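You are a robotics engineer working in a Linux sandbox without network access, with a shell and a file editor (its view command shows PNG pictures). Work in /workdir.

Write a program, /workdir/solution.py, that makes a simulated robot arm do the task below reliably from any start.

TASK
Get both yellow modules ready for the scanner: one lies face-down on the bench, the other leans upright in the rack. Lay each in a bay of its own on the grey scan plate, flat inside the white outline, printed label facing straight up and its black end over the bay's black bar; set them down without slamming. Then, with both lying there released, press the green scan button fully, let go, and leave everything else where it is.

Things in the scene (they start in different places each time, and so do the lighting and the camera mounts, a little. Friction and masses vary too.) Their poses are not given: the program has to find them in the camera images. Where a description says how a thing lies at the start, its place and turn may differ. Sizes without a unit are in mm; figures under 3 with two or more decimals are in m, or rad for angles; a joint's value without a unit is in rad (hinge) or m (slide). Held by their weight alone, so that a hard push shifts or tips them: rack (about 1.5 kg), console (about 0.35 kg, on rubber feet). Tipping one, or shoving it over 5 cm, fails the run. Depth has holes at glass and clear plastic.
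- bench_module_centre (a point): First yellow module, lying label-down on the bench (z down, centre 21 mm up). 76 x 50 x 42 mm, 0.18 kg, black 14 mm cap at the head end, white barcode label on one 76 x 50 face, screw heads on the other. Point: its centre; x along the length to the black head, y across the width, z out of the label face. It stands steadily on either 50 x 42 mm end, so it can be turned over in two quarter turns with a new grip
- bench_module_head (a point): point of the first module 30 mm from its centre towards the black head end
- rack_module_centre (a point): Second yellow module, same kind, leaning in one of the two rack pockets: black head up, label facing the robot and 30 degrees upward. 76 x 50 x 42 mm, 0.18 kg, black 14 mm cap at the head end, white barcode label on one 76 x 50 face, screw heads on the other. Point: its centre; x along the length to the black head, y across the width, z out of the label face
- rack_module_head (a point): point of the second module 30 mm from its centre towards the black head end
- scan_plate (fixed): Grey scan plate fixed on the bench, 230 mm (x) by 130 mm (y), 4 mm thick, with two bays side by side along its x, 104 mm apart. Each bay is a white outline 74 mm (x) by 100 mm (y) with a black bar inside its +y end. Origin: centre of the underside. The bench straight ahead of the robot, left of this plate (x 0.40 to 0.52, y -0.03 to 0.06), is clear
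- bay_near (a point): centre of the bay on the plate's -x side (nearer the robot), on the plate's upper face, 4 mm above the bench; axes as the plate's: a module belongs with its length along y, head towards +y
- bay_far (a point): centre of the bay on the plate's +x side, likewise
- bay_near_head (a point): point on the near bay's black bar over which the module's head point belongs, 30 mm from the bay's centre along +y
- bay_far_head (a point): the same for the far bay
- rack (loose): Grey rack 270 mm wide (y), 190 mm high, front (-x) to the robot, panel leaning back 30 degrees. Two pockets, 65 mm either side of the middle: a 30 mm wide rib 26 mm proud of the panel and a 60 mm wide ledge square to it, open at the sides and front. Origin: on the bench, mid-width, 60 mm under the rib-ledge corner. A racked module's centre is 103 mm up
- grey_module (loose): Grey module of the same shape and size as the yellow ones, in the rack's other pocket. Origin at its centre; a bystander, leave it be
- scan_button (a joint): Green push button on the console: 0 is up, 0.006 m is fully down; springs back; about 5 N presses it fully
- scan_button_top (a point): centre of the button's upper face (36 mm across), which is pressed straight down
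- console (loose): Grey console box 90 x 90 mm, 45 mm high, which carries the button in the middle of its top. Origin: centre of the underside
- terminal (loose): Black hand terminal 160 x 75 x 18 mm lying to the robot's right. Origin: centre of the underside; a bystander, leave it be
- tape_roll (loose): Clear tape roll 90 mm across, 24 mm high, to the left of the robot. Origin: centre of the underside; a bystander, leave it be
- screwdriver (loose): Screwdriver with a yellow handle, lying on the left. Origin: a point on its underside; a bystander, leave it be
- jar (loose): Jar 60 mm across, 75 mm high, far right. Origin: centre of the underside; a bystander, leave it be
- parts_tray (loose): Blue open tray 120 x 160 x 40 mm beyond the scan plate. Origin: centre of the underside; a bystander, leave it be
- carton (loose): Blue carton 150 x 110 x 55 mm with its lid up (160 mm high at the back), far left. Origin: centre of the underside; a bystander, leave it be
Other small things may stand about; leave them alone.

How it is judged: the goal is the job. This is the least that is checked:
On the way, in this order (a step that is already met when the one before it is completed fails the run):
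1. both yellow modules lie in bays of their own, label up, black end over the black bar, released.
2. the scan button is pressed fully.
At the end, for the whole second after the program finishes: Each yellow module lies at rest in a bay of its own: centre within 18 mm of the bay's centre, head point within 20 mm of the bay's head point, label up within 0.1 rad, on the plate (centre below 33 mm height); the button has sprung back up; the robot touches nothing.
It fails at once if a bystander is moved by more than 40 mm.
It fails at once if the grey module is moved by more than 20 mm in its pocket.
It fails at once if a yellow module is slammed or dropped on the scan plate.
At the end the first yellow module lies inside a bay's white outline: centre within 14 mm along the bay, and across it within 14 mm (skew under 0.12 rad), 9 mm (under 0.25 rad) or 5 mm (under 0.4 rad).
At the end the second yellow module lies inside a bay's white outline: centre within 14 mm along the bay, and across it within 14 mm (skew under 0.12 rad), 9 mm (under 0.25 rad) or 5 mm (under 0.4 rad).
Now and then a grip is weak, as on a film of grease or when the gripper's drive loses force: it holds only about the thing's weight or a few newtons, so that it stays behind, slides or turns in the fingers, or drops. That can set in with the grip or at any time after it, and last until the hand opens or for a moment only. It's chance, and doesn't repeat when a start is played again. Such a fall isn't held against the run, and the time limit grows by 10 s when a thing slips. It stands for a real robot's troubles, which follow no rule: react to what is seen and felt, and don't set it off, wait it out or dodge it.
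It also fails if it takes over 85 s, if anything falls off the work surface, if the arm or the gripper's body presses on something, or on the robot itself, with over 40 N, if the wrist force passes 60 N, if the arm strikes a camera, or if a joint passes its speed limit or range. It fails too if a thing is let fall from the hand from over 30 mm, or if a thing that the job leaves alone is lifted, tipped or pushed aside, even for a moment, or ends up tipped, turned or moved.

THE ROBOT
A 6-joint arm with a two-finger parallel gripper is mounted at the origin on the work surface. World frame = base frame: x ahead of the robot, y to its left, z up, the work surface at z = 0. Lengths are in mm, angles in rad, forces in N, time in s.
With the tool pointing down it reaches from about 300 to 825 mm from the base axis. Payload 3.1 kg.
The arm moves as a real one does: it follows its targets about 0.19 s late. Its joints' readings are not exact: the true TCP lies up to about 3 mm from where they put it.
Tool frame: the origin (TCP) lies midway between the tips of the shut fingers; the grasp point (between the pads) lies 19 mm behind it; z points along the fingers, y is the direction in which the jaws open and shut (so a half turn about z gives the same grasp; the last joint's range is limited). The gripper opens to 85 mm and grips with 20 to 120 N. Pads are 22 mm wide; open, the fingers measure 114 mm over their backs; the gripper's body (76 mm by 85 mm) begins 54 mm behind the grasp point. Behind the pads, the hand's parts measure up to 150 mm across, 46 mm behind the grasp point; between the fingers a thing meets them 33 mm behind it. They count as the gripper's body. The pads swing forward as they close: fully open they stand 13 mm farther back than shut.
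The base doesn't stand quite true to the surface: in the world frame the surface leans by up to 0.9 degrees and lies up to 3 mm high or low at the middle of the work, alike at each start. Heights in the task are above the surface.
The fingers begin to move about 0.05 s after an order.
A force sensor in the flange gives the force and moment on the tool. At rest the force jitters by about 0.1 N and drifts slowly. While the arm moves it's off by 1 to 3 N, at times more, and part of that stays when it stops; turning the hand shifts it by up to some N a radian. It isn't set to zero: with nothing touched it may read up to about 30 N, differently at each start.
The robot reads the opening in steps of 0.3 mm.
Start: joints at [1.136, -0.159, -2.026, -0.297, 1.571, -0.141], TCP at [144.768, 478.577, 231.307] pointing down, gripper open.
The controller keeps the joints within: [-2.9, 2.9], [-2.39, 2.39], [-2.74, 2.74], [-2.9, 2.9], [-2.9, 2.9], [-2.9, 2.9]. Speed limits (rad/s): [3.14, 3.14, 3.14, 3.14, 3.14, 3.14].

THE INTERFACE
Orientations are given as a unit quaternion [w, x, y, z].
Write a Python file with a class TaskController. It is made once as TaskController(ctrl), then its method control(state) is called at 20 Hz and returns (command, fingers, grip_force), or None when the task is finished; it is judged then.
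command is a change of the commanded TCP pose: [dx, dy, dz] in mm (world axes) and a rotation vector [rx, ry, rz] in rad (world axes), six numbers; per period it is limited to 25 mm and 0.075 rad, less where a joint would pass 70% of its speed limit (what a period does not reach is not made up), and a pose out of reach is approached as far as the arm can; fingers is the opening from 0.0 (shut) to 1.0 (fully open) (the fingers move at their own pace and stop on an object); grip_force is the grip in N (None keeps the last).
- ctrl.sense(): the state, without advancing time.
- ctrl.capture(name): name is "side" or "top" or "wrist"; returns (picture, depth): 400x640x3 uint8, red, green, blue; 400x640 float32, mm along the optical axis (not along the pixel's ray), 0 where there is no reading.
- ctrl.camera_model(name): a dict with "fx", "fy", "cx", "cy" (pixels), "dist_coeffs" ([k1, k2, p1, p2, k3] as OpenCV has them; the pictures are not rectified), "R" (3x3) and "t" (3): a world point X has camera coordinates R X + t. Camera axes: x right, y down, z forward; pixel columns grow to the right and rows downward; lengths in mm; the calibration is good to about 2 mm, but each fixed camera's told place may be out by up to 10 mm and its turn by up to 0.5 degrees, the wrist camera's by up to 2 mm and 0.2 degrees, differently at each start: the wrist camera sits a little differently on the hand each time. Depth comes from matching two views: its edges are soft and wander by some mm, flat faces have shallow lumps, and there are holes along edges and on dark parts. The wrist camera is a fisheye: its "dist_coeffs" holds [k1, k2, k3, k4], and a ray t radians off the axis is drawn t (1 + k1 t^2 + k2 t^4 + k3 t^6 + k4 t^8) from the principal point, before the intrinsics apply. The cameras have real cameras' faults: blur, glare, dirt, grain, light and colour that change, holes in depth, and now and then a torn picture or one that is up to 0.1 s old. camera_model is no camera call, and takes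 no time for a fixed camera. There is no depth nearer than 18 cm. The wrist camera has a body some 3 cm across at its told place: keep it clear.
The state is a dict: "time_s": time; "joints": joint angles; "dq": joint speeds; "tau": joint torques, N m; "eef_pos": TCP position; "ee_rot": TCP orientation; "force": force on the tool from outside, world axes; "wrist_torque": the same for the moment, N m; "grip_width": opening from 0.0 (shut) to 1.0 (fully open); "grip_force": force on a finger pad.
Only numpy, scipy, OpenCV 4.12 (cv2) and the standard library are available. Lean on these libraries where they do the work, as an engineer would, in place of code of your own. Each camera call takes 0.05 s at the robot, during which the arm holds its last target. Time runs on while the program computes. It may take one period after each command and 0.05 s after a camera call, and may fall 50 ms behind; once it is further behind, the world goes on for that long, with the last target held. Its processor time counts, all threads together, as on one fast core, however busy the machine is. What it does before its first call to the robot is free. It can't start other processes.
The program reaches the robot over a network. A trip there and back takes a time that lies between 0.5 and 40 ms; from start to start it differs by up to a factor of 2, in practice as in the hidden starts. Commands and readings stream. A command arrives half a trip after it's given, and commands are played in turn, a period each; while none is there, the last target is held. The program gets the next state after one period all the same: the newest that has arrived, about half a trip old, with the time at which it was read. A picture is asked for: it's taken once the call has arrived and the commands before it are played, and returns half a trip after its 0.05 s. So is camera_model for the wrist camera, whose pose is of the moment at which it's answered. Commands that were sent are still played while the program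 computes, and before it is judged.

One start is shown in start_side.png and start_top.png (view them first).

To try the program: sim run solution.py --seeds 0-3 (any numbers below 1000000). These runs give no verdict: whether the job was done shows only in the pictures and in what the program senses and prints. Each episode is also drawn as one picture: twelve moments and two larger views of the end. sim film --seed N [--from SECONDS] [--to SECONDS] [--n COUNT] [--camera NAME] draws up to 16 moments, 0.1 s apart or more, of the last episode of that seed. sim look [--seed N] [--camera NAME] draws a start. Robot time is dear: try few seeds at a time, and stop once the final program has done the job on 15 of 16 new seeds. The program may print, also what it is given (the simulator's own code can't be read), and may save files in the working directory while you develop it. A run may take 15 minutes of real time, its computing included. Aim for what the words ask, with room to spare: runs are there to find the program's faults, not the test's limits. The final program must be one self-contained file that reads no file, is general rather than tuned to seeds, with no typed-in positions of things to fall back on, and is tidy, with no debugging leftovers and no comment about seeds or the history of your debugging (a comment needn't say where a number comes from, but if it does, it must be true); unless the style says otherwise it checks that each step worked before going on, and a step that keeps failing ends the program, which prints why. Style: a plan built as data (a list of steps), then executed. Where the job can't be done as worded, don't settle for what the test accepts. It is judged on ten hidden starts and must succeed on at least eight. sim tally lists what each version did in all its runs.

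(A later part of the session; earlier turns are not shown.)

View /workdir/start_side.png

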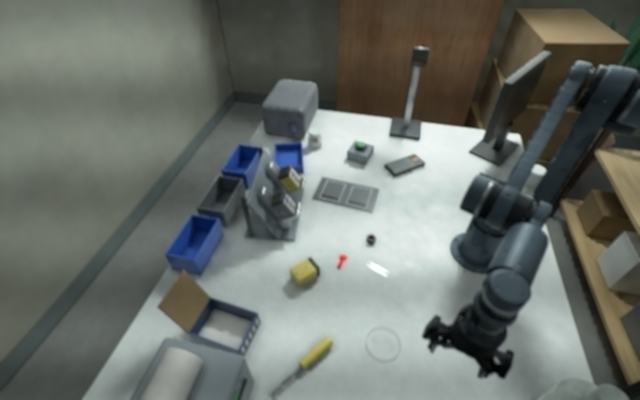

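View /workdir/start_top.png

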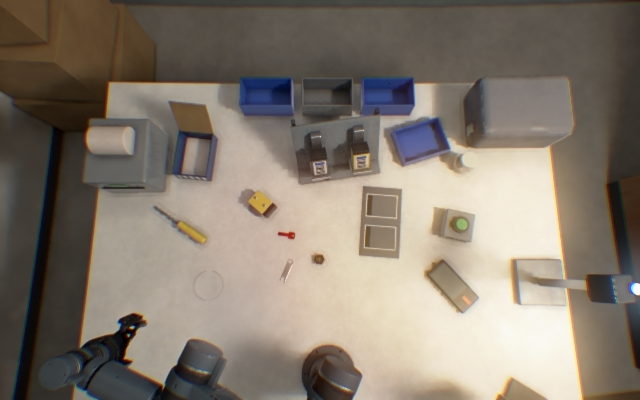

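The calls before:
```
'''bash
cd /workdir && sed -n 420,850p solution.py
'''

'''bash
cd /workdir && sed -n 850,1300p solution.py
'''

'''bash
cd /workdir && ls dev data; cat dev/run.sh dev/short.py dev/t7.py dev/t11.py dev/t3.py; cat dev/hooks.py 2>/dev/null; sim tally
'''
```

```text
    middle, spread = -start[:, None] / direction, HALF[:, None] / np.abs(direction)
    depth = (middle - spread).max(0)
    hit = depth < (middle + spread).min(0)
    x, y, z = start[:, None] + depth * direction
    body = hit & (x < CAP_START)
    label = (z > HALF[2] - 0.01) & (np.abs(y) < 20) & (np.abs(x + 9) < 27)
    return hit, depth, body, body & ~label


def silhouette(view, module, margin):
    """The pixels that a module covers when grown by margin."""
    mask = np.zeros(view.depth.shape, np.uint8)
    outline = view.project(to_world(module, CORNERS + margin * np.sign(CORNERS)))
    return cv2.fillConvexPoly(mask, cv2.convexHull(np.rint(outline).astype(np.int32)), 1) > 0


def wrong_colour(yellow, yellowness):
    return np.where(yellow, yellowness < 1, yellowness > 2.2)


def main_plane(points):
    """Middle, normal and inliers of the plane that holds most of the points."""
    a, b, c = points[np.random.default_rng(0).integers(len(points), size=(3, 120))]
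    normals = np.cross(b - a, c - a)
    inliers = np.abs(normals @ points.T - np.sum(normals * a, 1)[:, None]) < 1.5 * np.linalg.norm(
        normals, axis=1, keepdims=True)
    inliers = inliers[inliers.sum(1).argmax()]
    middle = points[inliers].mean(0)
    return middle, np.linalg.svd(points[inliers] - middle, full_matrices=False)[2][2], inliers


class Sighting:
    """The pixels in and around one patch of a picture, against which module poses are scored."""

    def __init__(self, view, patch, use_colour=True):
        hull = filled_hull(patch)
        self.use_colour = use_colour
        self.origin = view.origin
        self.surface = view.points[hull & view.solid].astype(float)
        left, top, width, height = cv2.boundingRect(hull.astype(np.uint8))
        margin = int(28 * view.lens.matrix[0, 0] / np.median(view.depth[patch]))
        stride = max(1, round(np.sqrt((width + 2 * margin) * (height + 2 * margin) / 3000)))
        chosen = np.zeros_like(hull)
        chosen[max(top - margin, 0):top + height + margin:stride,
               max(left - margin, 0):left + width + margin:stride] = True
        chosen[View.FINGER_ROW:] &= (hull | (view.depth > 0))[View.FINGER_ROW:]
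        self.rays, self.depth = view.rays[chosen].astype(float), view.depth[chosen]
        self.hull, self.yellowness, self.measured = hull[chosen], view.yellowness[chosen], view.solid[chosen]

    def cost(self, module):
        """Near -0.5 for a perfect fit, above 0 for a wrong one."""
        hit, depth, body, yellow = cast_rays(module, self.origin, self.rays)
        misfit = np.minimum(((depth - self.depth) / 5) ** 2, np.where(depth < self.depth, 2.0, 1.0)) - 0.5
        total = misfit[hit & self.measured].sum()
        if not self.use_colour:
            return total / np.sum(self.hull & self.measured)
        total += np.sum(self.hull & ~body) + 0.7 * np.sum(hit & wrong_colour(yellow, self.yellowness))
        return total / max(np.sum(hit | self.hull), 1)

    def guesses(self):
        """Poses with a face in the patch's main plane: for each way round, the best of four corners."""
        points = self.surface[::1 + len(self.surface) // 600]
        middle, normal, inliers = main_plane(points)
        normal = normal * np.sign(normal @ (self.origin - middle))
        axes = Rotation.align_vectors([normal], [UP])[0].as_matrix()
        angle = np.radians(cv2.minAreaRect(((points - middle) @ axes)[:, :2].astype(np.float32))[2])
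        if np.sum(~inliers) > 80:
            second = main_plane(points[~inliers])[1] @ axes
            if abs(second[2]) < 0.3:
                angle = np.arctan2(second[1], second[0])
        axes = axes @ turn(angle * UP)
        low, high = np.percentile((points - middle) @ axes, [1, 99], axis=0)
        body_centre = np.array([(CAP_START - HALF[0]) / 2, 0, 0])
        guesses = []
        for box in BOX_TURNS:
            half = np.abs(box) @ (HALF + body_centre)
            centres = itertools.product(*zip((low + half - 1)[:2], (high - half + 1)[:2]), [-half[2]])
            poses = [pose(axes @ box, middle + axes @ (centre - box @ body_centre)) for centre in centres]
            guesses.append(min(((self.cost(guess), guess) for guess in poses), key=lambda guess: guess[0]))
        return [guess for _, guess in sorted(guesses, key=lambda guess: guess[0])]

    def refine(self, module, evaluations):
        def moved(change):
            return module @ pose(turn(change[3:] / 45), change[:3])

        result = optimize.minimize(
            lambda change: self.cost(moved(change)), np.zeros(6), method="Nelder-Mead",
            options={"initial_simplex": np.vstack([np.zeros(6), 3 * np.eye(6)]),
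                     "maxfev": evaluations, "xatol": 0.2, "fatol": 2e-3})
        return result.fun, moved(result.x)

    def fit(self, expected):
        """Cost and pose of the best fit. An expected pose wins where the picture cannot tell."""
        fits = [self.refine(start, 50) for start in self.guesses()[:3] + expected]

        def surprise(module):
            return 0.0 if any(difference(module, known)[1] < 0.5 for known in expected) else 0.05

        return self.refine(min(fits, key=lambda fit: fit[0] + surprise(fit[1]))[1], 220)


def find_modules(view, bench, expected=(), around=None):
    """(cost, pose) of the modules in a wrist view; with around, only of those near that point.

    A module that is partly out of the picture has a higher cost.
    """
    free = view.yellow & view.solid
    points = view.points[free]
    keep = (bench.height(points) > 6) & (bench.height(points) < 220)
    if around is not None:
        keep &= np.linalg.norm(points - around, axis=1) < 85
    found = []
    for _ in range(5):
        tall = keep & (bench.height(points) > 35)
        if tall.sum() < 30:
            break
        cells = np.clip((points[:, :2] + 1000) / 4, 0, 499).astype(int)
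        occupied = np.zeros((500, 500), np.uint8)
        occupied[tuple(cells[tall].T)] = 1
        labels = cv2.connectedComponents(cv2.dilate(occupied, np.ones((3, 3), np.uint8)))[1][tuple(cells.T)]
        members = keep & (labels == np.bincount(labels[tall]).argmax())
        if members.sum() < 60:
            break
        patch = np.zeros_like(free)
        patch[free] = members
        red, green, blue = (channel[patch] for channel in view.colours)
        if np.median((green - blue) / (red - blue)) < 0.6:  # brown, like cardboard
            keep &= ~members
            continue
        middle = points[members].mean(0)
        cost, module = Sighting(view, patch).fit(
            [known for known in expected if np.linalg.norm(known[:3, 3] - middle) < 55])
        if cost < GOOD_FIT:
            pixels = view.project(to_world(module, CORNERS))
            cost += 0.1 * np.sum(((pixels < 0) | (pixels > (640, View.FINGER_ROW + 30))).any(1))
            flat, angle = levelled(module)
            resting = angle < 0.12 and bench.height(flat[:3, 3]) < half_height(flat) + 12
            found.append((cost, flat if resting else module))
            explained = keep & (module_distance(module, points) < 8)
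            members = explained if explained.sum() > members.sum() / 3 else members
        keep &= ~members
    return found


def confirm_by_depth(view, module):
    """The refined pose of a module that is about where expected, though glare hides its colour; or None."""
    patch = silhouette(view, module, 0) & view.solid
    if patch.sum() < 1000:
        return None
    cost, refined = Sighting(view, patch, use_colour=False).refine(module, 250)
    distance, angle = difference(refined, module)
    return refined if cost < -0.3 and distance < 12 and angle < 0.15 else None


def fit_held_module(view, tool, hold):
    """Best pose of the held module in the tool frame, and how strongly the picture prefers it to hold.

    The module is too near for depth, but between the pads it can only slide and turn in one plane.
    Glare can wash yellow out, so pale pixels guide the fit but are no evidence of a slip.
    The pose is None if nothing fits.
    """
    window = np.s_[2::4, 120:500:4]
    origin = to_local(tool, view.origin)
    rays = view.lens.rays[window].reshape(-1, 3) @ (tool[:3, :3].T @ view.camera[:3, :3]).T
    yellow, brightness = view.yellow[window], view.colours[1][window]
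    count, labels, stats, _ = cv2.connectedComponentsWithStats(
        cv2.dilate(yellow.astype(np.uint8), np.ones((3, 3), np.uint8)))
    if count < 2:
        return None, 1.0
    patches = np.bincount(labels[yellow & cast_rays(hold, origin, rays)[0].reshape(yellow.shape)], minlength=count)
    on_module = patches > 0.15 * stats[:, cv2.CC_STAT_AREA]
    on_module[1 + (stats[1:, cv2.CC_STAT_AREA] + 3 * patches[1:]).argmax()] = True
    hull = filled_hull(yellow & on_module[labels])
    pale = ~yellow & (brightness > 0.75 * np.percentile(brightness, 95))
    pixels = np.array([hull, yellow, view.yellowness[window] > 2.2, pale]).reshape(4, -1)

    def moved(change):
        return pose(turn([0, change[2] / 45, 0]) @ hold[:3, :3], hold[:3, 3] + [change[0], change[3], change[1]])

    def cost(change, stride=1, pale_weight=0.3):
        hit, _, body, expected = cast_rays(moved(change), origin, rays[::stride])
        inside, maybe_yellow, surely_yellow, washed_out = pixels[:, ::stride]
        wrong = (np.sum(inside & ~body) + np.sum(expected & ~maybe_yellow & ~washed_out)
                 + 0.5 * np.sum(body & ~expected & surely_yellow) + 0.5 * np.sum(hit & ~body & washed_out)
                 + pale_weight * np.sum(body & ~inside))
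        return wrong / max(np.sum(inside), 600 / stride) + 0.01 * max(abs(change[3]) - 2, 0) ** 2

    def refine(start):
        return optimize.minimize(cost, start, method="Nelder-Mead", options={
            "initial_simplex": start + np.vstack([np.zeros(4), np.diag([3, 3, 3, 1.5])]),
            "maxfev": 80, "xatol": 0.3, "fatol": 2e-3})

    best = refine(np.zeros(4))
    if best.fun > 0.25 or np.abs(best.x).max() > 6:
        grid = itertools.product((-24, -12, 0, 12, 24), (-6, 6, 18, 30), range(-60, 61, 12), [0])
        starts = sorted(grid, key=partial(cost, stride=7))[:3]
        best = min([best] + [refine(np.array(start, float)) for start in starts], key=lambda fit: fit.fun)
    unmoved = min(cost((*change, best.x[3]), pale_weight=0) for change in itertools.product((-2, 2), repeat=3))
    evidence = min(unmoved, cost((0, 0, 0, best.x[3]), pale_weight=0)) - cost(best.x, pale_weight=0)
    return moved(best.x * (1, 1, 1, 0)) if best.fun < 0.6 else None, evidence


# ---------------------------------------------------------------- obstacles

def scenery(view, bench, modules, margin):
    """A view's points, with z as height above the bench, but for those on or smeared round the modules."""
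    cloud = view.points[view.solid & ~np.any([silhouette(view, module, margin) for module in modules], 0)]
    cloud[:, 2] = bench.height(cloud)
    return cloud


def routes(start, end):
    """Ways from start to end, in tool coordinates: direct, upright, or over the clear area, ever higher."""
    yield start, end
    for height in (75, 110, 150, 200, 260, 330):
        first, last = (np.r_[corner[:2], max(corner[2], height), corner[3:]] for corner in (start, end))
        middle = (first + last) / 2
        upright = (1, 1, 1, 0.3, 0.3, 1)
        yield start, first, last, end
        yield start, first, middle * upright, last, end
        yield start, first, np.r_[CLEAR_MIDDLE, middle[2:]] * upright, last, end


class Obstacles:
    """Distance field of all that stands on the bench, apart from the two modules."""

    CELL, CORNER, SHAPE, LAYERS, RANGE = 5.0, np.array([110.0, -720.0]), (150, 270), 60, 16

    def __init__(self, bench, wrist_clouds, top_cloud, modules):
        """Clouds are points with z as height above the bench; the top one fills in what the others miss."""
        self.bench = bench
        heights, overview = self.height_map(np.vstack(wrist_clouds)), self.height_map(top_cloud)
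        unseen = ndimage.binary_dilation(heights == -np.inf) & (overview > 60) | (heights == -np.inf)
        heights[unseen] = np.maximum(heights, overview)[unseen]
        unknown = heights == -np.inf
        heights = heights[tuple(ndimage.distance_transform_edt(unknown, return_distances=False, return_indices=True))]
        for module in modules:
            self.fill_under(heights, raised(module, -bench.level(module[:3, 3])))
        layers = np.array([cv2.distanceTransform((heights < max(layer - 0.5, 1.6) * self.CELL).astype(np.uint8),
                                                 cv2.DIST_L2, cv2.DIST_MASK_PRECISE)
                           for layer in range(self.LAYERS)])
        layers = np.clip(layers - 0.5, 0, self.RANGE) ** 2
        squares = layers.copy()
        for gap in range(1, self.RANGE):
            np.minimum(squares[gap:], layers[:-gap] + gap**2, out=squares[gap:])
        self.field = np.sqrt(squares) * self.CELL

    def cells(self, points):
        cells = np.rint((points[:, :2] - self.CORNER) / self.CELL).astype(int)
        inside = ((cells >= 0) & (cells < self.SHAPE)).all(1)
        return tuple(cells[inside].T), points[inside, 2]

    def height_map(self, cloud):
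        """Highest point in each cell, leaving out lone points."""
        heights = np.full(self.SHAPE, -np.inf, np.float32)
        np.maximum.at(heights, *self.cells(cloud))
        return np.minimum(heights, ndimage.rank_filter(heights, -3, size=3) + 5)

    def fill_under(self, heights, module):
        """Whatever a module rests on is hidden, so count all below it as solid."""
        grid = np.array(list(itertools.product(*[np.linspace(-h + 3, h - 3, 18) for h in HALF])))
        underside = np.full(self.SHAPE, np.inf, np.float32)
        np.minimum.at(underside, *self.cells(to_world(module, grid)))
        covered = underside < np.inf
        heights[covered] = underside[covered] - 5

    def sphere_clearance(self, centres, radii, modules):
        heights = self.bench.height(centres)
        index = [heights / self.CELL, *np.moveaxis((centres[..., :2] - self.CORNER) / self.CELL, -1, 0)]
        distance = np.minimum(ndimage.map_coordinates(self.field, index, order=1, mode="nearest"), heights)
        for module in modules:
            near = np.abs(centres[..., 1] - module[1, 3]) < 110
            near[near] = np.abs(centres[near] - module[:3, 3]).max(-1) < 110
            distance[near] = np.minimum(distance[near], module_distance(module, centres[near]))
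        return (distance - radii).min(-1)

    def clearance(self, tools, modules, hold=None):
        """Least gap between the robot, with its load, and the scene; -inf where the arm cannot go."""
        _, usable, arm = solve_arm(tools)
        centres, radii = [arm, to_world(tools, HAND[:, :3])], [ARM_RADII, HAND[:, 3]]
        if hold is not None:
            centres.append(to_world(tools @ hold, LOAD[:, :3]))
            radii.append(LOAD[:, 3])
        gaps = self.sphere_clearance(np.concatenate(centres, -2), np.concatenate(radii), modules)
        return np.where(usable, gaps, -np.inf)

    def path(self, start, end, modules, hold=None):
        """The lowest trajectory from start to end that keeps clear."""
        ends = self.clearance(np.array([start, end]), modules, hold)
        best, best_gap = None, -np.inf
        for corners in routes(tool_coords(start), tool_coords(end)):
            tools = trajectory(corners, FAST)
            gaps = self.clearance(tools, modules, hold)
            # Close to either end the path need be no clearer than that end is.
            for tool, gap in zip((start, end), ends):
                away = np.linalg.norm(tools[:, :3, 3] - tool[:3, 3], axis=1) + 200 * np.linalg.norm(
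                    tools[:, :3, :3] - tool[:3, :3], axis=(1, 2))
                shortfall = GOOD_CLEARANCE + 1 - np.clip(gap, -30, GOOD_CLEARANCE + 1)
                gaps = gaps + shortfall * np.clip(1.5 - away / 80, 0, 1)
            if gaps.min() > best_gap + 1:
                best, best_gap = tools, gaps.min()
            if best_gap >= GOOD_CLEARANCE:
                break
        if best_gap < 2 * LEAST_CLEARANCE:
            raise StepFailed("there is no clear path")
        return best


# ---------------------------------------------------------------- choosing grips

def grip_table():
    """Tool poses in the module frame: across its width or its thickness, from all round."""
    grips, costs = [], []
    for axis, angle, side in itertools.product((1, 2), np.radians(np.arange(0, 360, 5)), (-1, 1)):
        jaw = np.eye(3)[axis]
        toward_hand = turn(angle * jaw)[:, 0]
        rotation = np.stack([np.cross(toward_hand, side * jaw), side * jaw, -toward_hand], 1)
        grip = pose(rotation, toward_hand * max(np.abs(toward_hand) @ HALF - GRIP_DEPTH, -8))
        camera = to_world(grip, HAND[-1:, :3])[0]
        # The camera watches the hold by the yellow it sees, and sees little of that from over the cap.
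        over_cap = camera[0] / np.linalg.norm(camera)
        if over_cap < 0.955:
            grips.append(grip)
            costs.append(15 * max(over_cap - 0.8, 0) + (1 if axis == 2 else 0))
    return np.array(grips), np.array(costs)


GRIPS, GRIP_COSTS = grip_table()
REGRIP_TIME, USUAL_TRAVEL_TIME = 11.0, 2.0


@dataclass
class Transfer:
    """Pick a module with a grip (tool pose in the module's frame) and set it down at target."""
    grip: np.ndarray
    target: np.ndarray
    cost: float


def gap_cost(gaps):
    """Cost, in seconds, of working with so little clearance."""
    shortfall = np.clip(GOOD_CLEARANCE - gaps, 0, GOOD_CLEARANCE)
    return np.where(gaps < LEAST_CLEARANCE, np.inf, 0.02 * shortfall**2)


def contact_costs(obstacles, poses, grips, others):
    """Cost of having the hand round a module, for every module pose and grip."""
    tools = poses[:, None] @ grips
    tilts = np.arccos(np.clip(-tools[..., 2, 2], -1, 1))
    gaps = np.where(tilts < MAX_TILT, np.inf, -np.inf)
    for distance in (0, STANDOFF / 2, STANDOFF):
        live = gaps >= LEAST_CLEARANCE
        gaps[live] = np.minimum(gaps[live], obstacles.clearance(backed_off(tools[live], distance), others))
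    return gap_cost(gaps) + 1.5 * tilts**4


def travel_time(a, b):
    """Rough time to move between configurations given as joint angles."""
    return np.linalg.norm((a - b) * [1.5, 1, 1, 0.7, 0.7, 0.7], axis=-1)


ON_END = [turn([0, np.pi / 2, 0]), turn([0, -np.pi / 2, 0])]
ON_FACE = [turn([quarters * np.pi / 2, 0, 0]) for quarters in (0, 2, 1, 3)]  # label up, down, sideways
YAWS = turn(np.radians(np.arange(0, 360, 15))[:, None] * UP)


def resting_poses(area, half, spots, rotations):
    """Module poses that fit on a free rectangle: on each of its spots, with each rotation, at every yaw."""
    poses = np.concatenate([pose(YAWS @ rotation, (*spot, half_height(rotation)))
                            for spot, rotation in itertools.product(spots, rotations)])
    return area @ poses[(np.abs(to_world(poses, CORNERS)[..., :2]) < np.add(half, 4)).all((1, 2))]


def away_from(poses, modules):
    for module in modules:
        poses = poses[module_distance(module, to_world(poses, CORNERS)).min(1) > 15]
        poses = poses[module_distance(module, poses[:, :3, 3]) > 45]
    return poses


def on_plate(plate, poses):
    return (np.abs(to_local(plate, poses[:, :3, 3])[:, :2]) < PLATE_HALF).all(1)


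def regrip_poses(bench, plate, module, others, rotations):
    """Where a module may wait for a new grip: the clear area, the plate, or the place where it lies now.

    Also returns each pose's cost: on the plate it had better not stand, for it could topple there.
    """
    clear_area = pose(position=bench.point(np.array(CLEAR_MIDDLE), 0))
    poses = [resting_poses(clear_area, CLEAR_HALF, [(0, 0), *itertools.product((-32, 32), (-17, 17))], rotations),
             resting_poses(plate, PLATE_HALF, [(x, 0) for x in BAY_OFFSETS], rotations)]
    if abs(module[2, 2]) > 0.999 and bench.height(module[:3, 3]) < HALF[2] + 4:
        under = pose(turn(np.arctan2(module[1, 0], module[0, 0]) * UP), module[:3, 3] - HALF[2] * UP)
        poses.append(resting_poses(under, HALF[:2] + 4, [(0, 0)], rotations))
    poses = away_from(np.concatenate(poses), others)
    return poses, 3.0 * (on_plate(plate, poses) & (half_height(poses) > HALF[1]))


def plan_transfers(obstacles, tool, module, plate, bays, others):
    """For each bay, the first transfer of the best way there, with at most two new grips; or None."""
    pick = contact_costs(obstacles, module[None], GRIPS, others)[0] + GRIP_COSTS
    firsts, pick = GRIPS[pick < np.inf], pick[pick < np.inf]
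    if not len(firsts):
        return [None] * len(bays)
    pick_joints = solve_arm(module @ firsts)[0]
    pick += travel_time(solve_arm(tool)[0], pick_joints)

    def set_down_costs(poses):
        joints = solve_arm(poses[:, None] @ firsts)[0]
        return pick + contact_costs(obstacles, poses, firsts, others) + travel_time(pick_joints, joints), joints

    best = [Transfer(firsts[costs.argmin()], bay, costs.min()) for bay, costs in zip(bays, set_down_costs(bays)[0])]
    as_it_lies = [face for face in ON_FACE[1:] if face[2] @ module[2, :3] > 0.7]
    rests, rest_costs = regrip_poses(obstacles.bench, plate, module, others, ON_END + ON_FACE[:1] + as_it_lies)
    if len(rests) and max(transfer.cost for transfer in best) > REGRIP_TIME:
        to_rest, rest_joints = set_down_costs(rests)
        lay = contact_costs(obstacles, bays, GRIPS, others)
        for chosen in (lay.min(0) < np.inf, np.full(len(GRIPS), True)):  # the wider search only if need be
            if not chosen.any():
                continue
            grips = GRIPS[chosen]
            contact = contact_costs(obstacles, rests, grips, others)
            joints = solve_arm(rests[:, None] @ grips)[0]
            regrip = contact + GRIP_COSTS[chosen] + REGRIP_TIME + rest_costs[:, None]
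            for index, bay in enumerate(bays):
                finish = regrip + lay[index, chosen] + travel_time(joints, solve_arm(bay @ grips)[0])
                by_second_rest = (contact + finish.min(1, keepdims=True)).min(0) + 2 * USUAL_TRAVEL_TIME
                finish = np.minimum(finish, regrip + by_second_rest)
                short = np.argsort(to_rest.min(1) + finish.min(1))[:40]
                costs = (to_rest[short, :, None] + finish[short, None]
```

```text
                costs = (to_rest[short, :, None] + finish[short, None]
                         + travel_time(rest_joints[short, :, None], joints[short, None]))
                rest, first, _ = np.unravel_index(costs.argmin(), costs.shape)
                if costs.min() < best[index].cost:
                    best[index] = Transfer(firsts[first], rests[short[rest]], costs.min())
            if min(transfer.cost for transfer in best) < 3 * REGRIP_TIME:
                break
    return [transfer if transfer.cost < np.inf else None for transfer in best]


def plan_set_down(obstacles, tool, hold, module, plate, others):
    """The handiest resting pose, off the plate if possible, for a module that has slipped; or None."""
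    rests, _ = regrip_poses(obstacles.bench, plate, module, others, ON_END + ON_FACE)
    if not len(rests):
        return None
    grip = np.linalg.inv(hold)
    righting = np.arccos(np.clip(rests[:, 2, :3] @ (tool @ hold)[2, :3], -1, 1))
    costs = (contact_costs(obstacles, rests, grip[None], others)[:, 0] + 4 * righting + 10 * on_plate(plate, rests)
             + travel_time(solve_arm(tool)[0], solve_arm(rests @ grip)[0]))
    return rests[costs.argmin()] if costs.min() < np.inf else None


def gripped_width(hold):
    return 2 * np.abs(hold[1, :3]) @ HALF


def lies_in(module, bay):
    """Whether a module lies flat, label up and head forward, within a bay's outline."""
    offset = np.linalg.inv(bay) @ module
    footprint = np.abs(to_world(offset, CORNERS)).max(0)
    return difference(module, bay)[1] < 0.12 and (footprint < HALF + (10, 10, 7)).all()


# ---------------------------------------------------------------- the robot

class Robot:
    """Motion and sensing. Methods that take time are generators that yield once a period."""

    def __init__(self, ctrl):
        self.ctrl = ctrl
        self.lenses = {name: Lens(ctrl.camera_model(name), name == "wrist") for name in ("top", "wrist")}
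        self.state = ctrl.sense()
        self.target = self.sent = tool_pose([*START_TCP, 0, 0, START_YAW])
        self.opening = OPENING

    @property
    def tool(self):
        w, x, y, z = self.state["ee_rot"]
        return pose(Rotation.from_quat([x, y, z, w]).as_matrix(), self.state["eef_pos"])

    @property
    def width(self):
        return self.state["grip_width"] * FULL_OPENING

    @property
    def grips_firmly(self):
        return self.state["grip_force"] > 0.8 * GRIP_FORCE

    @property
    def force(self):
        return np.array(self.state["force"], float)

    def command(self):
        """The command that takes the controller's target to ours."""
        rotation = Rotation.from_matrix(self.target[:3, :3] @ self.sent[:3, :3].T).as_rotvec()
        shift = self.target[:3, 3] - self.sent[:3, 3]
        share = 1 / max(1, np.linalg.norm(shift) / 24.5, np.linalg.norm(rotation) / 0.074)
        self.sent = pose(turn(share * rotation) @ self.sent[:3, :3], self.sent[:3, 3] + share * shift)
        return np.r_[shift, rotation] * share, self.opening / FULL_OPENING, GRIP_FORCE

    def look(self, name="wrist"):
        picture, depth = self.ctrl.capture(name)
        return View(picture, depth, self.ctrl.camera_model(name), self.lenses[name])

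    def wait(self, seconds):
        for _ in range(round(seconds / PERIOD)):
            yield

    def settle(self):
        """Wait until the arm has caught up with its target."""
        yield from self.wait(0.2)
        for _ in range(14):
            if np.abs(self.state["dq"]).max() < 0.025:
                break
            yield

    def stop(self):
        self.target = self.tool
        yield

    def follow(self, tools, force_limit=BUMP_FORCE, check=lambda: None):
        """Move along a trajectory; stop and fail on a sudden force, or when check does."""
        recent = deque([self.force], maxlen=15)
        for tool in itertools.chain(tools, [tools[-1]] * 3):
            self.target = tool
            yield
            recent.append(self.force)
            if np.linalg.norm(recent[-1] - recent[0]) > force_limit:
                yield from self.stop()
                raise StepFailed("the hand bumped into something")
            check()
        yield from self.settle()

    def move_straight(self, tool, speed, **guards):
        yield from self.follow(trajectory([tool_coords(self.target), tool_coords(tool)], speed), **guards)

    def descend(self, gap, overshoot, force, unsure=lambda: False):
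        """Go down to a surface expected gap below; True if the force was met.

        The last part is taken at a creep, and all of it slowly while unsure says so.
        """
        start, readings = self.target, [self.force[2]]
        travelled = speed = 0.0
        while travelled < gap + overshoot:
            speed = min(speed + 20, 1.7 * CREEP if unsure() else LOWER, max(CREEP, 6 * (gap - 4 - travelled)))
            travelled += speed * PERIOD
            self.target = raised(start, -travelled)
            yield
            push = self.force[2] - np.median(readings)
            if push > force:
                self.target = raised(start, self.tool[2, 3] - start[2, 3])
                yield
                return True
            if push < 1.5:
                readings.append(self.force[2])
        return False

    def move_fingers(self, openings):
        """Give the fingers one opening a period, then wait until they have stopped."""
        for opening in openings:
            self.opening = opening
            yield
        yield from self.wait(0.1)
        for _ in range(20):
            before = self.width
            yield from self.wait(0.1)
            if abs(self.width - before) < 0.5:
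                break

    def close_on(self, width):
        """Shut the fingers, slowing down where they meet a thing of this width."""
        yield from self.move_fingers([*(width + np.array([3, 3, 3, 1.8, 0.6, -0.6, -1.8])), 0])

    def open(self):
        yield from self.move_fingers([*(self.width + np.array([1.0, 2.0, 3.5])), OPENING])


# ---------------------------------------------------------------- the job

@dataclass
class Step:
    """A named action. If it fails, recover is run and the action is tried again."""
    name: str
    action: Callable
    tries: int = 1
    recover: Callable | None = None


def execute(steps):
    for step in steps:
        for attempt in range(1, step.tries + 1):
            try:
                if attempt > 1 and step.recover:
                    yield from step.recover()
                yield from step.action()
                break
            except StepFailed as failure:
                if attempt == step.tries:
                    raise StepFailed(f"{step.name}: {failure}") from None
                print(f"{step.name}: {failure}; trying again")


SURVEY_POSES = tool_pose([(410, 190, 410, 0.08, -0.28, 0.35), (410, -250, 410, 0, -0.3, -0.1),
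                          (470, -330, 380, 0, -0.2, -0.4), (490, 60, 400, 0, -0.4, 0), (370, 150, 380, 0, 0, 0.3)])
MAX_TRANSFERS = 12


class Job:
    """What is known about the scene, and the steps that change it."""

    def __init__(self, robot):
        self.robot = robot
        self.overview = self.bench = self.obstacles = self.plate = self.button = None
        self.modules = []  # last known poses
        self.active = 0  # index of the module being worked on
        self.hold = None  # its pose in the tool frame while it is gripped
        self.weakened = False  # whether the grip has felt weak since the hold was last measured
        self.suspect = False  # whether it has been weak at all since the fingers shut
        self.transfers = 0

    def plan(self):
        return [
            Step("take an overview", self.take_overview),
            Step("survey the bench", self.survey, tries=2),
            Step("lay the modules in the bays", self.lay_modules, tries=8, recover=self.recover),
            Step("press the scan button", self.press_button, tries=3, recover=self.rise),
        ]

    def transfer_plan(self, transfer):
        return [
            Step("aim at the module", partial(self.aim, transfer.grip)),
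            Step("reach round it", partial(self.reach, transfer.grip)),
            Step("pick it up", partial(self.pick_up, transfer.grip)),
            Step("carry it", partial(self.carry, transfer.target)),
            Step("lower it", partial(self.lower, transfer.target)),
            Step("let go of it", self.release),
        ]

    def run(self):
        try:
            yield from execute(self.plan())
            print("Done: both modules lie in their bays and the scan button was pressed.")
        except (StepFailed, JobFailed) as failure:
            print(f"Giving up. {failure}")

    @property
    def module(self):
        return self.modules[self.active]

    @property
    def others(self):
        return [self.modules[1 - self.active]]

    @property
    def bays(self):
        """Where a module belongs in each bay."""
        return self.plate @ pose(turn(np.pi / 2 * UP), [(x, 0, HALF[2]) for x in BAY_OFFSETS])

    # ---- looking

    def take_overview(self):
        """The top camera's picture, with the arm cut out of its depth."""
        view = self.robot.look("top")
        arm = np.vstack([solve_arm(self.robot.tool)[2], self.robot.tool[:3, 3]])
        high = view.solid & (view.points[..., 2] > 80)
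        view.solid[high] = spatial.KDTree(arm[:, :2]).query(view.points[high][:, :2])[0] > 110
        self.overview = view
        yield

    def survey(self):
        """Look over the bench from high up until the plate, the button and both modules have been seen."""
        views, fits, missing = [], [], []
        for tool in SURVEY_POSES:
            yield from self.robot.move_straight(tool, FAST)
            views.append(self.robot.look())
            self.bench = Bench(views)
            fits += find_modules(views[-1], self.bench)
            if len(views) < 2:
                continue
            if self.plate is None:
                self.plate = find_plate(views[-1], self.bench)
            if self.button is None:
                self.button = find_button(views[-1], self.bench)
            self.modules = []
            for cost, module in sorted(fits, key=lambda fit: fit[0]):
                if cost < GOOD_FIT and all(difference(module, known)[0] > 40 for known in self.modules):
                    self.modules.append(module)
            del self.modules[2:]
            missing = [name for name, absent in (("the scan plate", self.plate is None),
                                                 ("the scan button", self.button is None),
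                                                 ("both yellow modules", len(self.modules) < 2)) if absent]
            if not missing:
                self.map_obstacles(views)
                return
        raise StepFailed(f"could not find {' or '.join(missing)}")

    def map_obstacles(self, views):
        top_bench = Bench([self.overview])
        top_plate = find_plate(self.overview, top_bench, self.plate)
        # The plate shows how far the top camera's calibration is out.
        error = np.zeros(3) if top_plate is None else (top_plate - self.plate)[:3, 3]
        top_cloud = scenery(self.overview, top_bench, pose(position=error) @ self.modules, 13) - error * (1, 1, 0)
        clouds = [scenery(view, self.bench, self.modules, 6) for view in views]
        self.obstacles = Obstacles(self.bench, clouds, top_cloud, self.modules)

    def travel(self, tool):
        """Go to a pose along a clear path, with or without a module in the hand."""
        if self.hold is None:
            tools = self.obstacles.path(self.robot.target, tool, self.modules)
            yield from self.robot.follow(tools)
        else:
            tools = self.obstacles.path(self.robot.target, tool, self.others, self.hold)
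            yield from self.robot.follow(tools, check=self.feel_grip)

    def observe(self, anywhere=False):
        """Update the active module's pose from where the camera is; False if it is not seen."""
        for _ in range(2):
            view = self.robot.look()
            fits = find_modules(view, self.bench, self.modules, None if anywhere else self.module[:3, 3])
            seen = [module for cost, module in sorted(fits, key=lambda fit: fit[0]) if cost < GOOD_FIT]
            moves = [difference(module, self.others[0]) for module in seen]
            if seen and min(moves)[0] < (120 if len(seen) > 1 else 35):
                nearest = moves.index(min(moves))
                other = seen.pop(nearest)
                if anywhere and (moves[nearest][0] > 8 or moves[nearest][1] > 0.15):
                    self.modules[1 - self.active] = other
            if seen:
                self.modules[self.active] = seen[0]
                return True
        confirmed = None if anywhere else confirm_by_depth(view, self.module)
        if confirmed is not None:
            self.modules[self.active] = confirmed
        return confirmed is not None

    def viewpoint(self, point):
        """A tool pose from which the wrist camera has a good view of the bench round a point."""
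        x, y, _ = point
        yaws = np.arctan2(y, x) + np.array([0, -1.5, 1.5])
        tools = tool_pose([(x - 20 * np.cos(yaw), y - 20 * np.sin(yaw), height, 0, 0, yaw)
                           for height in (220, 280, 340) for yaw in yaws])
        costs = (gap_cost(self.obstacles.clearance(tools, self.modules)) + tools[:, 2, 3] / 100
                 + travel_time(solve_arm(self.robot.target)[0], solve_arm(tools)[0]))
        return tools[costs.argmin()] if costs.min() < np.inf else SURVEY_POSES[0]

    def search(self):
        """Find the active module again: where it was last known first, then all over the bench."""
        for tool in [self.viewpoint(self.module[:3, 3]), *SURVEY_POSES]:
            yield from self.travel(tool)
            if self.observe(anywhere=True):
                return
        raise JobFailed("A yellow module is nowhere to be seen.")

    # ---- moving a module

    def lay_modules(self):
        while True:
            while transfer := self.next_transfer():
                self.transfers += 1
                if self.transfers > MAX_TRANSFERS:
                    raise JobFailed(f"The modules are not in their bays after {MAX_TRANSFERS} transfers.")
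                try:
                    yield from execute(self.transfer_plan(transfer))
                except Replan as reason:
                    print(f"planning anew: {reason}")
            yield from self.inspect_bays()
            if not self.waiting():
                return

    def waiting(self):
        """Indices of the modules that are not in a bay yet."""
        return [i for i, module in enumerate(self.modules) if not any(lies_in(module, bay) for bay in self.bays)]

    def next_transfer(self):
        """Share out the bays, make the easier module the active one and return its next transfer."""
        waiting, bays = self.waiting(), self.bays
        if not waiting:
            return None
        options = {}
        for i in waiting:
            other = self.modules[1 - i]
            free = [b for b in range(2) if len(away_from(bays[[b]], [other]))]
            if free:
                transfers = plan_transfers(self.obstacles, self.robot.target, self.modules[i], self.plate,
                                           bays[free], [other])
                options.update({(i, b): transfer for b, transfer in zip(free, transfers) if transfer})
        if not options:
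            raise StepFailed("there is no clear way to take a module to a bay")

        def total_cost(key):
            partner = options.get((1 - key[0], 1 - key[1]))
            return 1.01 * options[key].cost + (partner.cost if partner else 100)

        choice = min(options, key=total_cost)
        self.active = choice[0]
        return options[choice]

    def aim(self, grip):
        expected = self.module
        yield from self.travel(backed_off(expected @ grip, STANDOFF))
        if not self.observe():
            raise StepFailed("it is not to be seen")
        distance, angle = difference(self.module, expected)
        tools = np.array([backed_off(self.module @ grip, gap) for gap in (0, STANDOFF / 2)])
        if distance > 15 or angle > 0.2 or self.obstacles.clearance(tools, self.others).min() < 0:
            raise Replan("a module does not lie as was thought")

    def reach(self, grip):
        tools = [self.robot.target, backed_off(self.module @ grip, 60), self.module @ grip]
        yield from self.robot.follow(trajectory([tool_coords(tool) for tool in tools], APPROACH), force_limit=10)

    def pick_up(self, grip):
        """Grip the module and lift it a little. A grip that feels weak is made anew on the spot."""
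        tool, hold = self.robot.target, np.linalg.inv(grip)
        for _ in range(3):
            yield from self.robot.close_on(gripped_width(hold))
            if abs(self.robot.width - gripped_width(hold)) > 4:
                raise StepFailed("it is not between the fingers")
            if self.robot.grips_firmly:
                self.hold, self.weakened, self.suspect = hold, False, False
                yield from self.robot.move_straight(raised(tool, HOVER), APPROACH, check=self.feel_grip)
                slide, turned = self.measure_slip()
                if slide > 6 or turned:
                    raise StepFailed("it is slipping in the fingers")
                if self.robot.grips_firmly:
                    return
                yield from self.robot.descend(HOVER - slide, 6, TOUCH_FORCE, unsure=self.feel_grip)
                if self.measure_slip()[1]:
                    raise StepFailed("it has turned in the fingers")
                self.hold = None
            print("the grip feels weak; gripping again")
            yield from self.robot.open()
            yield from self.robot.move_straight(tool, LOWER)
        raise StepFailed("the grip stays weak")

    def feel_grip(self):
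        """Whether the grip has been weak; fails if the fingers have shut on nothing."""
        if not self.robot.grips_firmly:
            self.weakened = self.suspect = True
        if abs(self.robot.width - gripped_width(self.hold)) > 5:
            held, self.hold = self.robot.tool @ self.hold, None
            if not self.over_its_place(held):
                self.modules[self.active] = raised(held, half_height(held) - self.bench.height(held[:3, 3]))
            raise StepFailed("it has slipped out of the fingers")
        return self.suspect

    def over_its_place(self, held):
        return np.linalg.norm((held - self.module)[:2, 3]) < 20 and difference(held, self.module)[1] < 0.35

    def measure_slip(self):
        """How far the module has slid in the hand, and whether it has turned; updates the hold.

        If the grip has felt firm all along, only a clear wrist picture is believed to show a slip.
        """
        self.feel_grip()
        felt, self.weakened = self.weakened, False
        for _ in range(2):
            seen, evidence = fit_held_module(self.robot.look(), self.robot.tool, self.hold)
            if seen is not None and evidence < (0.015 if felt else 0.15):
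                return 0.0, False
        if seen is None:
            if felt:
                raise StepFailed("it has moved out of sight in the fingers")
            return 0.0, False
        slide, angle = difference(seen, self.hold)
        turned = angle > 0.13
        self.suspect = True
        self.hold = seen if turned else pose(self.hold[:3, :3], seen[:3, 3])
        return slide, turned

    def carry(self, target):
        """Bring the module over its target, making up for a short slide on the way."""
        for _ in range(2):
            tool = target @ np.linalg.inv(self.hold)
            if self.obstacles.clearance(tool[None], self.others)[0] < 0:
                raise StepFailed("it cannot be set down there as it is held")
            yield from self.travel(raised(tool, HOVER))
            slide, turned = self.measure_slip()
            if turned or slide > 20:
                break
            if slide < 4 or np.linalg.norm((self.robot.target @ self.hold - target)[:2, 3]) < 4:
                return
```

```text
data:
ex_21749746.pkl
r100.pkl
r101.pkl
r102.pkl
r103.pkl
r104.pkl
r105.pkl
r106.pkl
r107.pkl
r16.pkl
r2007.pkl
r21.pkl
r24.pkl
r27.pkl
r8.pkl
sv11.pkl
sv13.pkl
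sv16.pkl
sv21.pkl
sv24.pkl
sv27.pkl
sv8.pkl
sv9.pkl

dev:
a1.py
a2.py
a3.py
a4.py
drop.py
ed.py
ends.py
explore.py
films.py
hooks.py
lib.py
run.sh
short.py
show.py
solution_v1.py
survey.py
t1.py
t10.py
t11.py
t2.py
t3.py
t4.py
t5.py
t6.py
t7.py
t8.py
t9.py
traced.py
#!/bin/bash
cd /workdir; cat solution.py dev/hooks.py $2 > dev/traced.py; sim run dev/traced.py --seeds $1 > out.txt; python3 - <<'P'
import re,os
t=open('out.txt').read()
for b in re.split(r'(?m)^(?=seed \d+:)',t):
    m=re.match(r'seed (\d+):',b); f=re.findall(r'/workdir/data/run_\d+.pkl',b)
    if m and f: os.rename(f[-1],f'data/r{m[1]}.pkl')
P
cat out.txt >> allout.txt; cat out.txt

def _lm(self):
    self.active=int(np.argmin([m[2,3] for m in self.modules])); RB[2]='search'
    yield from self.travel(self.viewpoint(self.module[:3,3])); self.robot.look(); raise JobFailed('survey only')
Job.lay_modules=_lm
from t3 import *
from show import load
import collections
class FR2(FR):
    def __init__(s,P): s.P=[p['v'] for p in P]; s.tool=s.target=tool_pose([*START_TCP,0,0,START_YAW]); s.state={'time_s':0}
    def look(s,n='wrist'): return s.P.pop(0)
def mk2(s):
    j=Job(FR2(load(s)[1])); list(j.take_overview()); list(j.survey()); return j
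def solve(j):
    n=0;cpu=0
    while True:
        t=time.time(); tr=j.next_transfer(); cpu=max(cpu,time.time()-t)
        if not tr: return n,cpu
        n+=1
        if n>7: return 'loop',cpu
        o=j.obstacles; a=j.module@tr.grip; b=tr.target@tr.grip
        o.path(j.robot.target,backed_off(a,STANDOFF),j.modules); o.path(raised(a,HOVER),raised(b,HOVER),j.others,np.linalg.inv(tr.grip))
        j.modules[j.active]=tr.target; j.robot.target=backed_off(b,STANDOFF)
if __name__=='__main__':
  rng=np.random.default_rng(1); C=collections.Counter()
  for s in sys.argv[1:]:
    j=mk2(s); M0=list(j.modules); bench=int(np.argmin([m[2,3] for m in M0]))
    for k in range(25):
        f=rng.integers(6); R=turn(rng.uniform(0,7)*UP)@(ON_END+ON_FACE)[f]
        src=M0[rng.integers(2)][:2,3]; dst=j.bays[rng.integers(2)][:2,3]; xy=src+(dst-src)*rng.uniform()+rng.normal(size=2)*30
        m=pose(R,j.bench.point(xy,half_height(R))); other=M0[bench] if rng.random()<.4 else j.bays[rng.integers(2)]
        G=to_world(m,np.array(list(itertools.product(*[np.linspace(-h,h,9) for h in HALF])))); c,_=j.obstacles.cells(G)
        if j.obstacles.heights[c].max()>12 or module_distance(other,G).min()<0: continue
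        j.modules=[m,other]; j.robot.target=j.viewpoint(m[:3,3])
        try: r=solve(j); r=(r[0],)
        except StepFailed as e: r=(str(e),); print(s,f,xy.round(),'other',difference(j.modules[0],j.modules[1])[0].round(),j.modules[0][:3,3].round(),e)
        C[(f,)+r]+=1
  for k in sorted(C,key=str): print(k,C[k])
from t7 import *
def parts(o,t,others):
    q,us,arm=solve_arm(t); C=np.vstack([arm,to_world(t,HAND[:,:3])]); R=np.r_[ARM_RADII,HAND[:,3]]
    g=o.sphere_clearance(C[:,None],R[:,None],others); n=len(arm); k=g[n:].argmin()
    return f"{'  ' if us else 'XX'} arm {g[:n].min():4.0f}#{g[:n].argmin():2d} hand {g[n:].min():4.0f}{tuple(int(a) for a in HAND[k,:3])!s:16}"
s=sys.argv[1]; j=mk2(s); i=int(np.argmin([m[2,3] for m in j.modules])); m=j.modules[i]; print(m)
for g,c in zip(GRIPS,GRIP_COSTS):
    t=m@g; u=-g[:3,2]; a=round(np.degrees(np.arctan2(u[0],u[2])))
    if abs(g[1,1])<.9 or -t[2,2]<np.cos(MAX_TILT) or a%20: continue
    print(f'  {a:4d} {lean(t):24}',parts(j.obstacles,t,[j.modules[1-i]]))
from lib import plot
L,P,E=load(s); ims=[]
for v in (P[1]['v'],P[3]['v']):
    X=to_local(m,v.points[v.solid]); C=v.picture[v.solid]; k=abs(X[:,0])<45
    ims.append(np.vstack([plot(X,C,(1,0),((-110,110),(-90,90)),4),plot(X[k]*[1,1,-1],C[k],(1,2),((-110,110),(-30,50)),4)]))
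cv2.imwrite('m.png',np.hstack(ims))
import sys,time; sys.path.insert(0,'dev'); sys.path.insert(0,'.')
from t1 import *
class FR:
    def __init__(s,pics):
        s.p=[pics[0],pics[2],pics[3]]; s.L={'top':Lens(pics[0][3],False),'wrist':Lens(pics[2][3],True)}
        s.tool=s.target=tool_pose([*START_TCP,0,0,START_YAW]); s.state={'time_s':0}
    def look(s,n='wrist'):
        p=s.p.pop(0); return View(*p[1:4],s.L[n])
    def move_straight(s,t,v): s.tool=s.target=t; return ()
def lean(t): 
    d=-t[:3,2]; return f"tilt {np.degrees(np.arccos(d[2])):.0f} az {np.degrees(np.arctan2(d[1],d[0])):.0f} cam {'up' if t[2,0]>0 else 'dn'}"
def mk(s):
    log,pics=pickle.load(open(f'data/sv{s}.pkl','rb'))
    j=Job(FR(pics)); t=time.time(); list(j.take_overview()); t1=time.time(); list(j.survey()); print('seed',s,'survey',round(t1-t,2),round(time.time()-t1,2)); return j
def dry(j):
    tot=0
    for k in range(6):
        t=time.time(); tr=j.next_transfer(); dt=time.time()-t
        if not tr: break
        o=j.obstacles; a=j.module@tr.grip; b=tr.target@tr.grip; t=time.time()
        p1=o.path(j.robot.target,backed_off(a,STANDOFF),j.modules); p2=o.path(raised(a,HOVER),raised(b,HOVER),j.others,np.linalg.inv(tr.grip))
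        print(f'  m{j.active} {j.module[:3,3].round()} -> {tr.target[:3,3].round()} x={tr.target[:3,0].round(1)} cost {tr.cost:.1f} | {lean(a)} | {lean(b)} | gaps',o.clearance(np.array([a,b]),j.others).round(),f'T {len(p1)/20} {len(p2)/20} zmax {p1[:,2,3].max():.0f} {p2[:,2,3].max():.0f} cpu {dt:.2f} {time.time()-t:.2f}')
        j.modules[j.active]=tr.target; j.robot.target=backed_off(b,STANDOFF)
if __name__=='__main__':
  ims=[]
  for s in (8,9,11,13,21,24,27,16):
    try:
        j=mk(s); ims.append(np.zeros((9,9,3))); dry(j)
    except (StepFailed,IndexError) as e: print(s,e)
  ims+=[ims[0]*0]*(8-len(ims))
  cv2.imwrite('m.png',np.vstack([np.hstack(ims[i:i+2]) for i in range(0,8,2)]))

# ======== development hooks
import pickle, time
np.set_printoptions(suppress=True,precision=2,linewidth=200)
LOG=[];PICS=[];EV=[];RB=[]
def say(*a):
    print(f"[{RB[0].state['time_s']:5.1f}]",*a); EV.append((RB[0].state['time_s'],' '.join(map(str,a))))
def _wrap(name,after=None):
    f=getattr(Job,name)
    def g(self,*a,**k):
        RB[1:]=[self,name]
        r=yield from f(self,*a,**k)
        if name not in('pick_up','carry','reach','grip'): say(name,*(after(self) if after else ()))
        return r
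    setattr(Job,name,g)
def mp(m): return (m[:3,3].round(1),m[:3,0],m[:3,2])
def inbay(j,m):
    o=[np.linalg.inv(b)@m for b in j.bays]; o=min(o,key=lambda o:np.linalg.norm(o[:3,3])); return ('bay off',o[:3,3].round(1),round(float(np.arctan2(o[1,0],o[0,0])),3)) if np.linalg.norm(o[:3,3])<40 and o[2,2]>.9 else ()
_wrap('survey',lambda j:('plate',j.plate[:3,3],'btn',j.button,*mp(j.modules[0]),*mp(j.modules[1])))
_wrap('aim',lambda j:mp(j.module)); _wrap('pick_up')
_wrap('lower',lambda j:('z',(j.robot.tool@j.hold)[:3,3]))
_wrap('release',lambda j:(*mp(j.module),*inbay(j,j.module)))
_wrap('inspect_bays',lambda j:(j.plate[:3,3],*inbay(j,j.modules[0]),*inbay(j,j.modules[1])))
for n in('recover','search'): _wrap(n,lambda j:mp(j.module))
_wrap('put_down'); _wrap('press_button',lambda j:(j.button,)); _wrap('carry'); _wrap('reach')
_nt=Job.next_transfer
def nt(self):
    t=_nt(self)
    if t:
        a=self.module@t.grip;b=t.target@t.grip
        say('TRANSFER',self.active,'->',*mp(t.target),'tilts',np.degrees(np.arccos(-np.array([a[2,2],b[2,2]]).clip(-1,1))).round(),'gaps',self.obstacles.clearance(np.array([a,b]),self.others).round(),'cost',round(t.cost,1))
    return t
Job.next_transfer=nt
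_fh=fit_held_module
def fit_held_module(v,tool,hold,*a):
    r=_fh(v,tool,hold,*a)
    h,e=r
    if h is None: say('   held None')
    elif e>0.05 or RB[1].weak0: say('   held',(h-hold)[[0,2],3].round(1),round(float(np.degrees(Rotation.from_matrix(h[:3,:3]@hold[:3,:3].T).as_rotvec()[1])),1),'ev',round(float(e),2),'felt' if RB[1].weak0 else '')
    return r
_look=Robot.look
def look(self,name='wrist'):
    v=_look(self,name); j=RB[1] if len(RB)>1 else None
    PICS.append(dict(name=name,t=self.state['time_s'],im=v.picture,d=v.depth,cam=v.camera,model=MODELS[name],tool=self.tool,step=RB[2] if j else '',hold=j and j.hold,mods=j and list(j.modules),active=j and j.active,plane=j and j.bench and j.bench.plane,plate=j and j.plate)); return v
Robot.look=look
MODELS={}
_TC=TaskController
class TaskController(_TC):
    def __init__(s,c):
        for n in('top','wrist'): MODELS[n]=c.camera_model(n)
        super().__init__(c); RB.append(s.robot)
    def control(s,st):
        try: r=super().control(st)
        except Exception:
            import traceback; print(traceback.format_exc()); r=None
        LOG.append((dict(st),s.robot.target,s.robot.opening,RB[2] if len(RB)>2 else ''))
        if r is None or (st['time_s']>84 and not MODELS.get('saved')):
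            MODELS['saved']=1
            if r is None: s.robot.look('top'); s.robot.look('wrist')
            G=np.array([(l[0]['time_s'],l[0]['grip_force'],l[0]['grip_width']*85,l[2]) for l in LOG]); w=(G[:,3]==0)&(G[:,2]>38)&(np.abs(G[:,2]-np.roll(G[:,2],1))<2)&(G[:,2]<51)&(G[:,1]<40)
            w&=np.roll(w,1); print('weak at',G[w&~np.roll(w,1),0],'until',G[w&~np.roll(w,-1),0])
            f=f'/workdir/data/run_{time.time_ns()}.pkl'; print(f); pickle.dump((LOG,PICS,EV),open(f,'wb'))
        return r

_ms=Job.measure_slip
def ms(self):
    self.weak0=self.weakened or not self.robot.grips_firmly; return _ms(self)
Job.measure_slip=ms
version 1, dev/explore.py: 1 runs, on seeds 2; peak wrist force 2 N, highest fall 0 mm, largest shift of a thing to be left alone 0 mm
version 2, dev/survey.py: 8 runs, on seeds 8-9,11,13,16,21,24,27; peak wrist force 2 N, highest fall 0 mm, largest shift of a thing to be left alone 0 mm
version 3, dev/traced.py: 1 runs, on seeds 8; peak wrist force 24 N, highest fall 0 mm, largest shift of a thing to be left alone 1 mm
version 4, dev/traced.py: 4 runs, on seeds 16,21,24,27; peak wrist force 14 N, highest fall 0 mm, largest shift of a thing to be left alone 1 mm
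version 5, dev/traced.py: 4 runs, on seeds 100-103; peak wrist force 18 N, highest fall 0 mm, largest shift of a thing to be left alone 0 mm
version 6, dev/traced.py: 4 runs, on seeds 104-107; peak wrist force 18 N, highest fall 98 mm, largest shift of a thing to be left alone 0 mm
version 7, solution.py as it stands: 8 runs, on seeds 2000-2007; peak wrist force 17 N, highest fall 0 mm, largest shift of a thing to be left alone 0 mm
version 8, dev/traced.py: 1 runs, on seeds 2007; peak wrist force 2 N, highest fall 0 mm, largest shift of a thing to be left alone 0 mm
```

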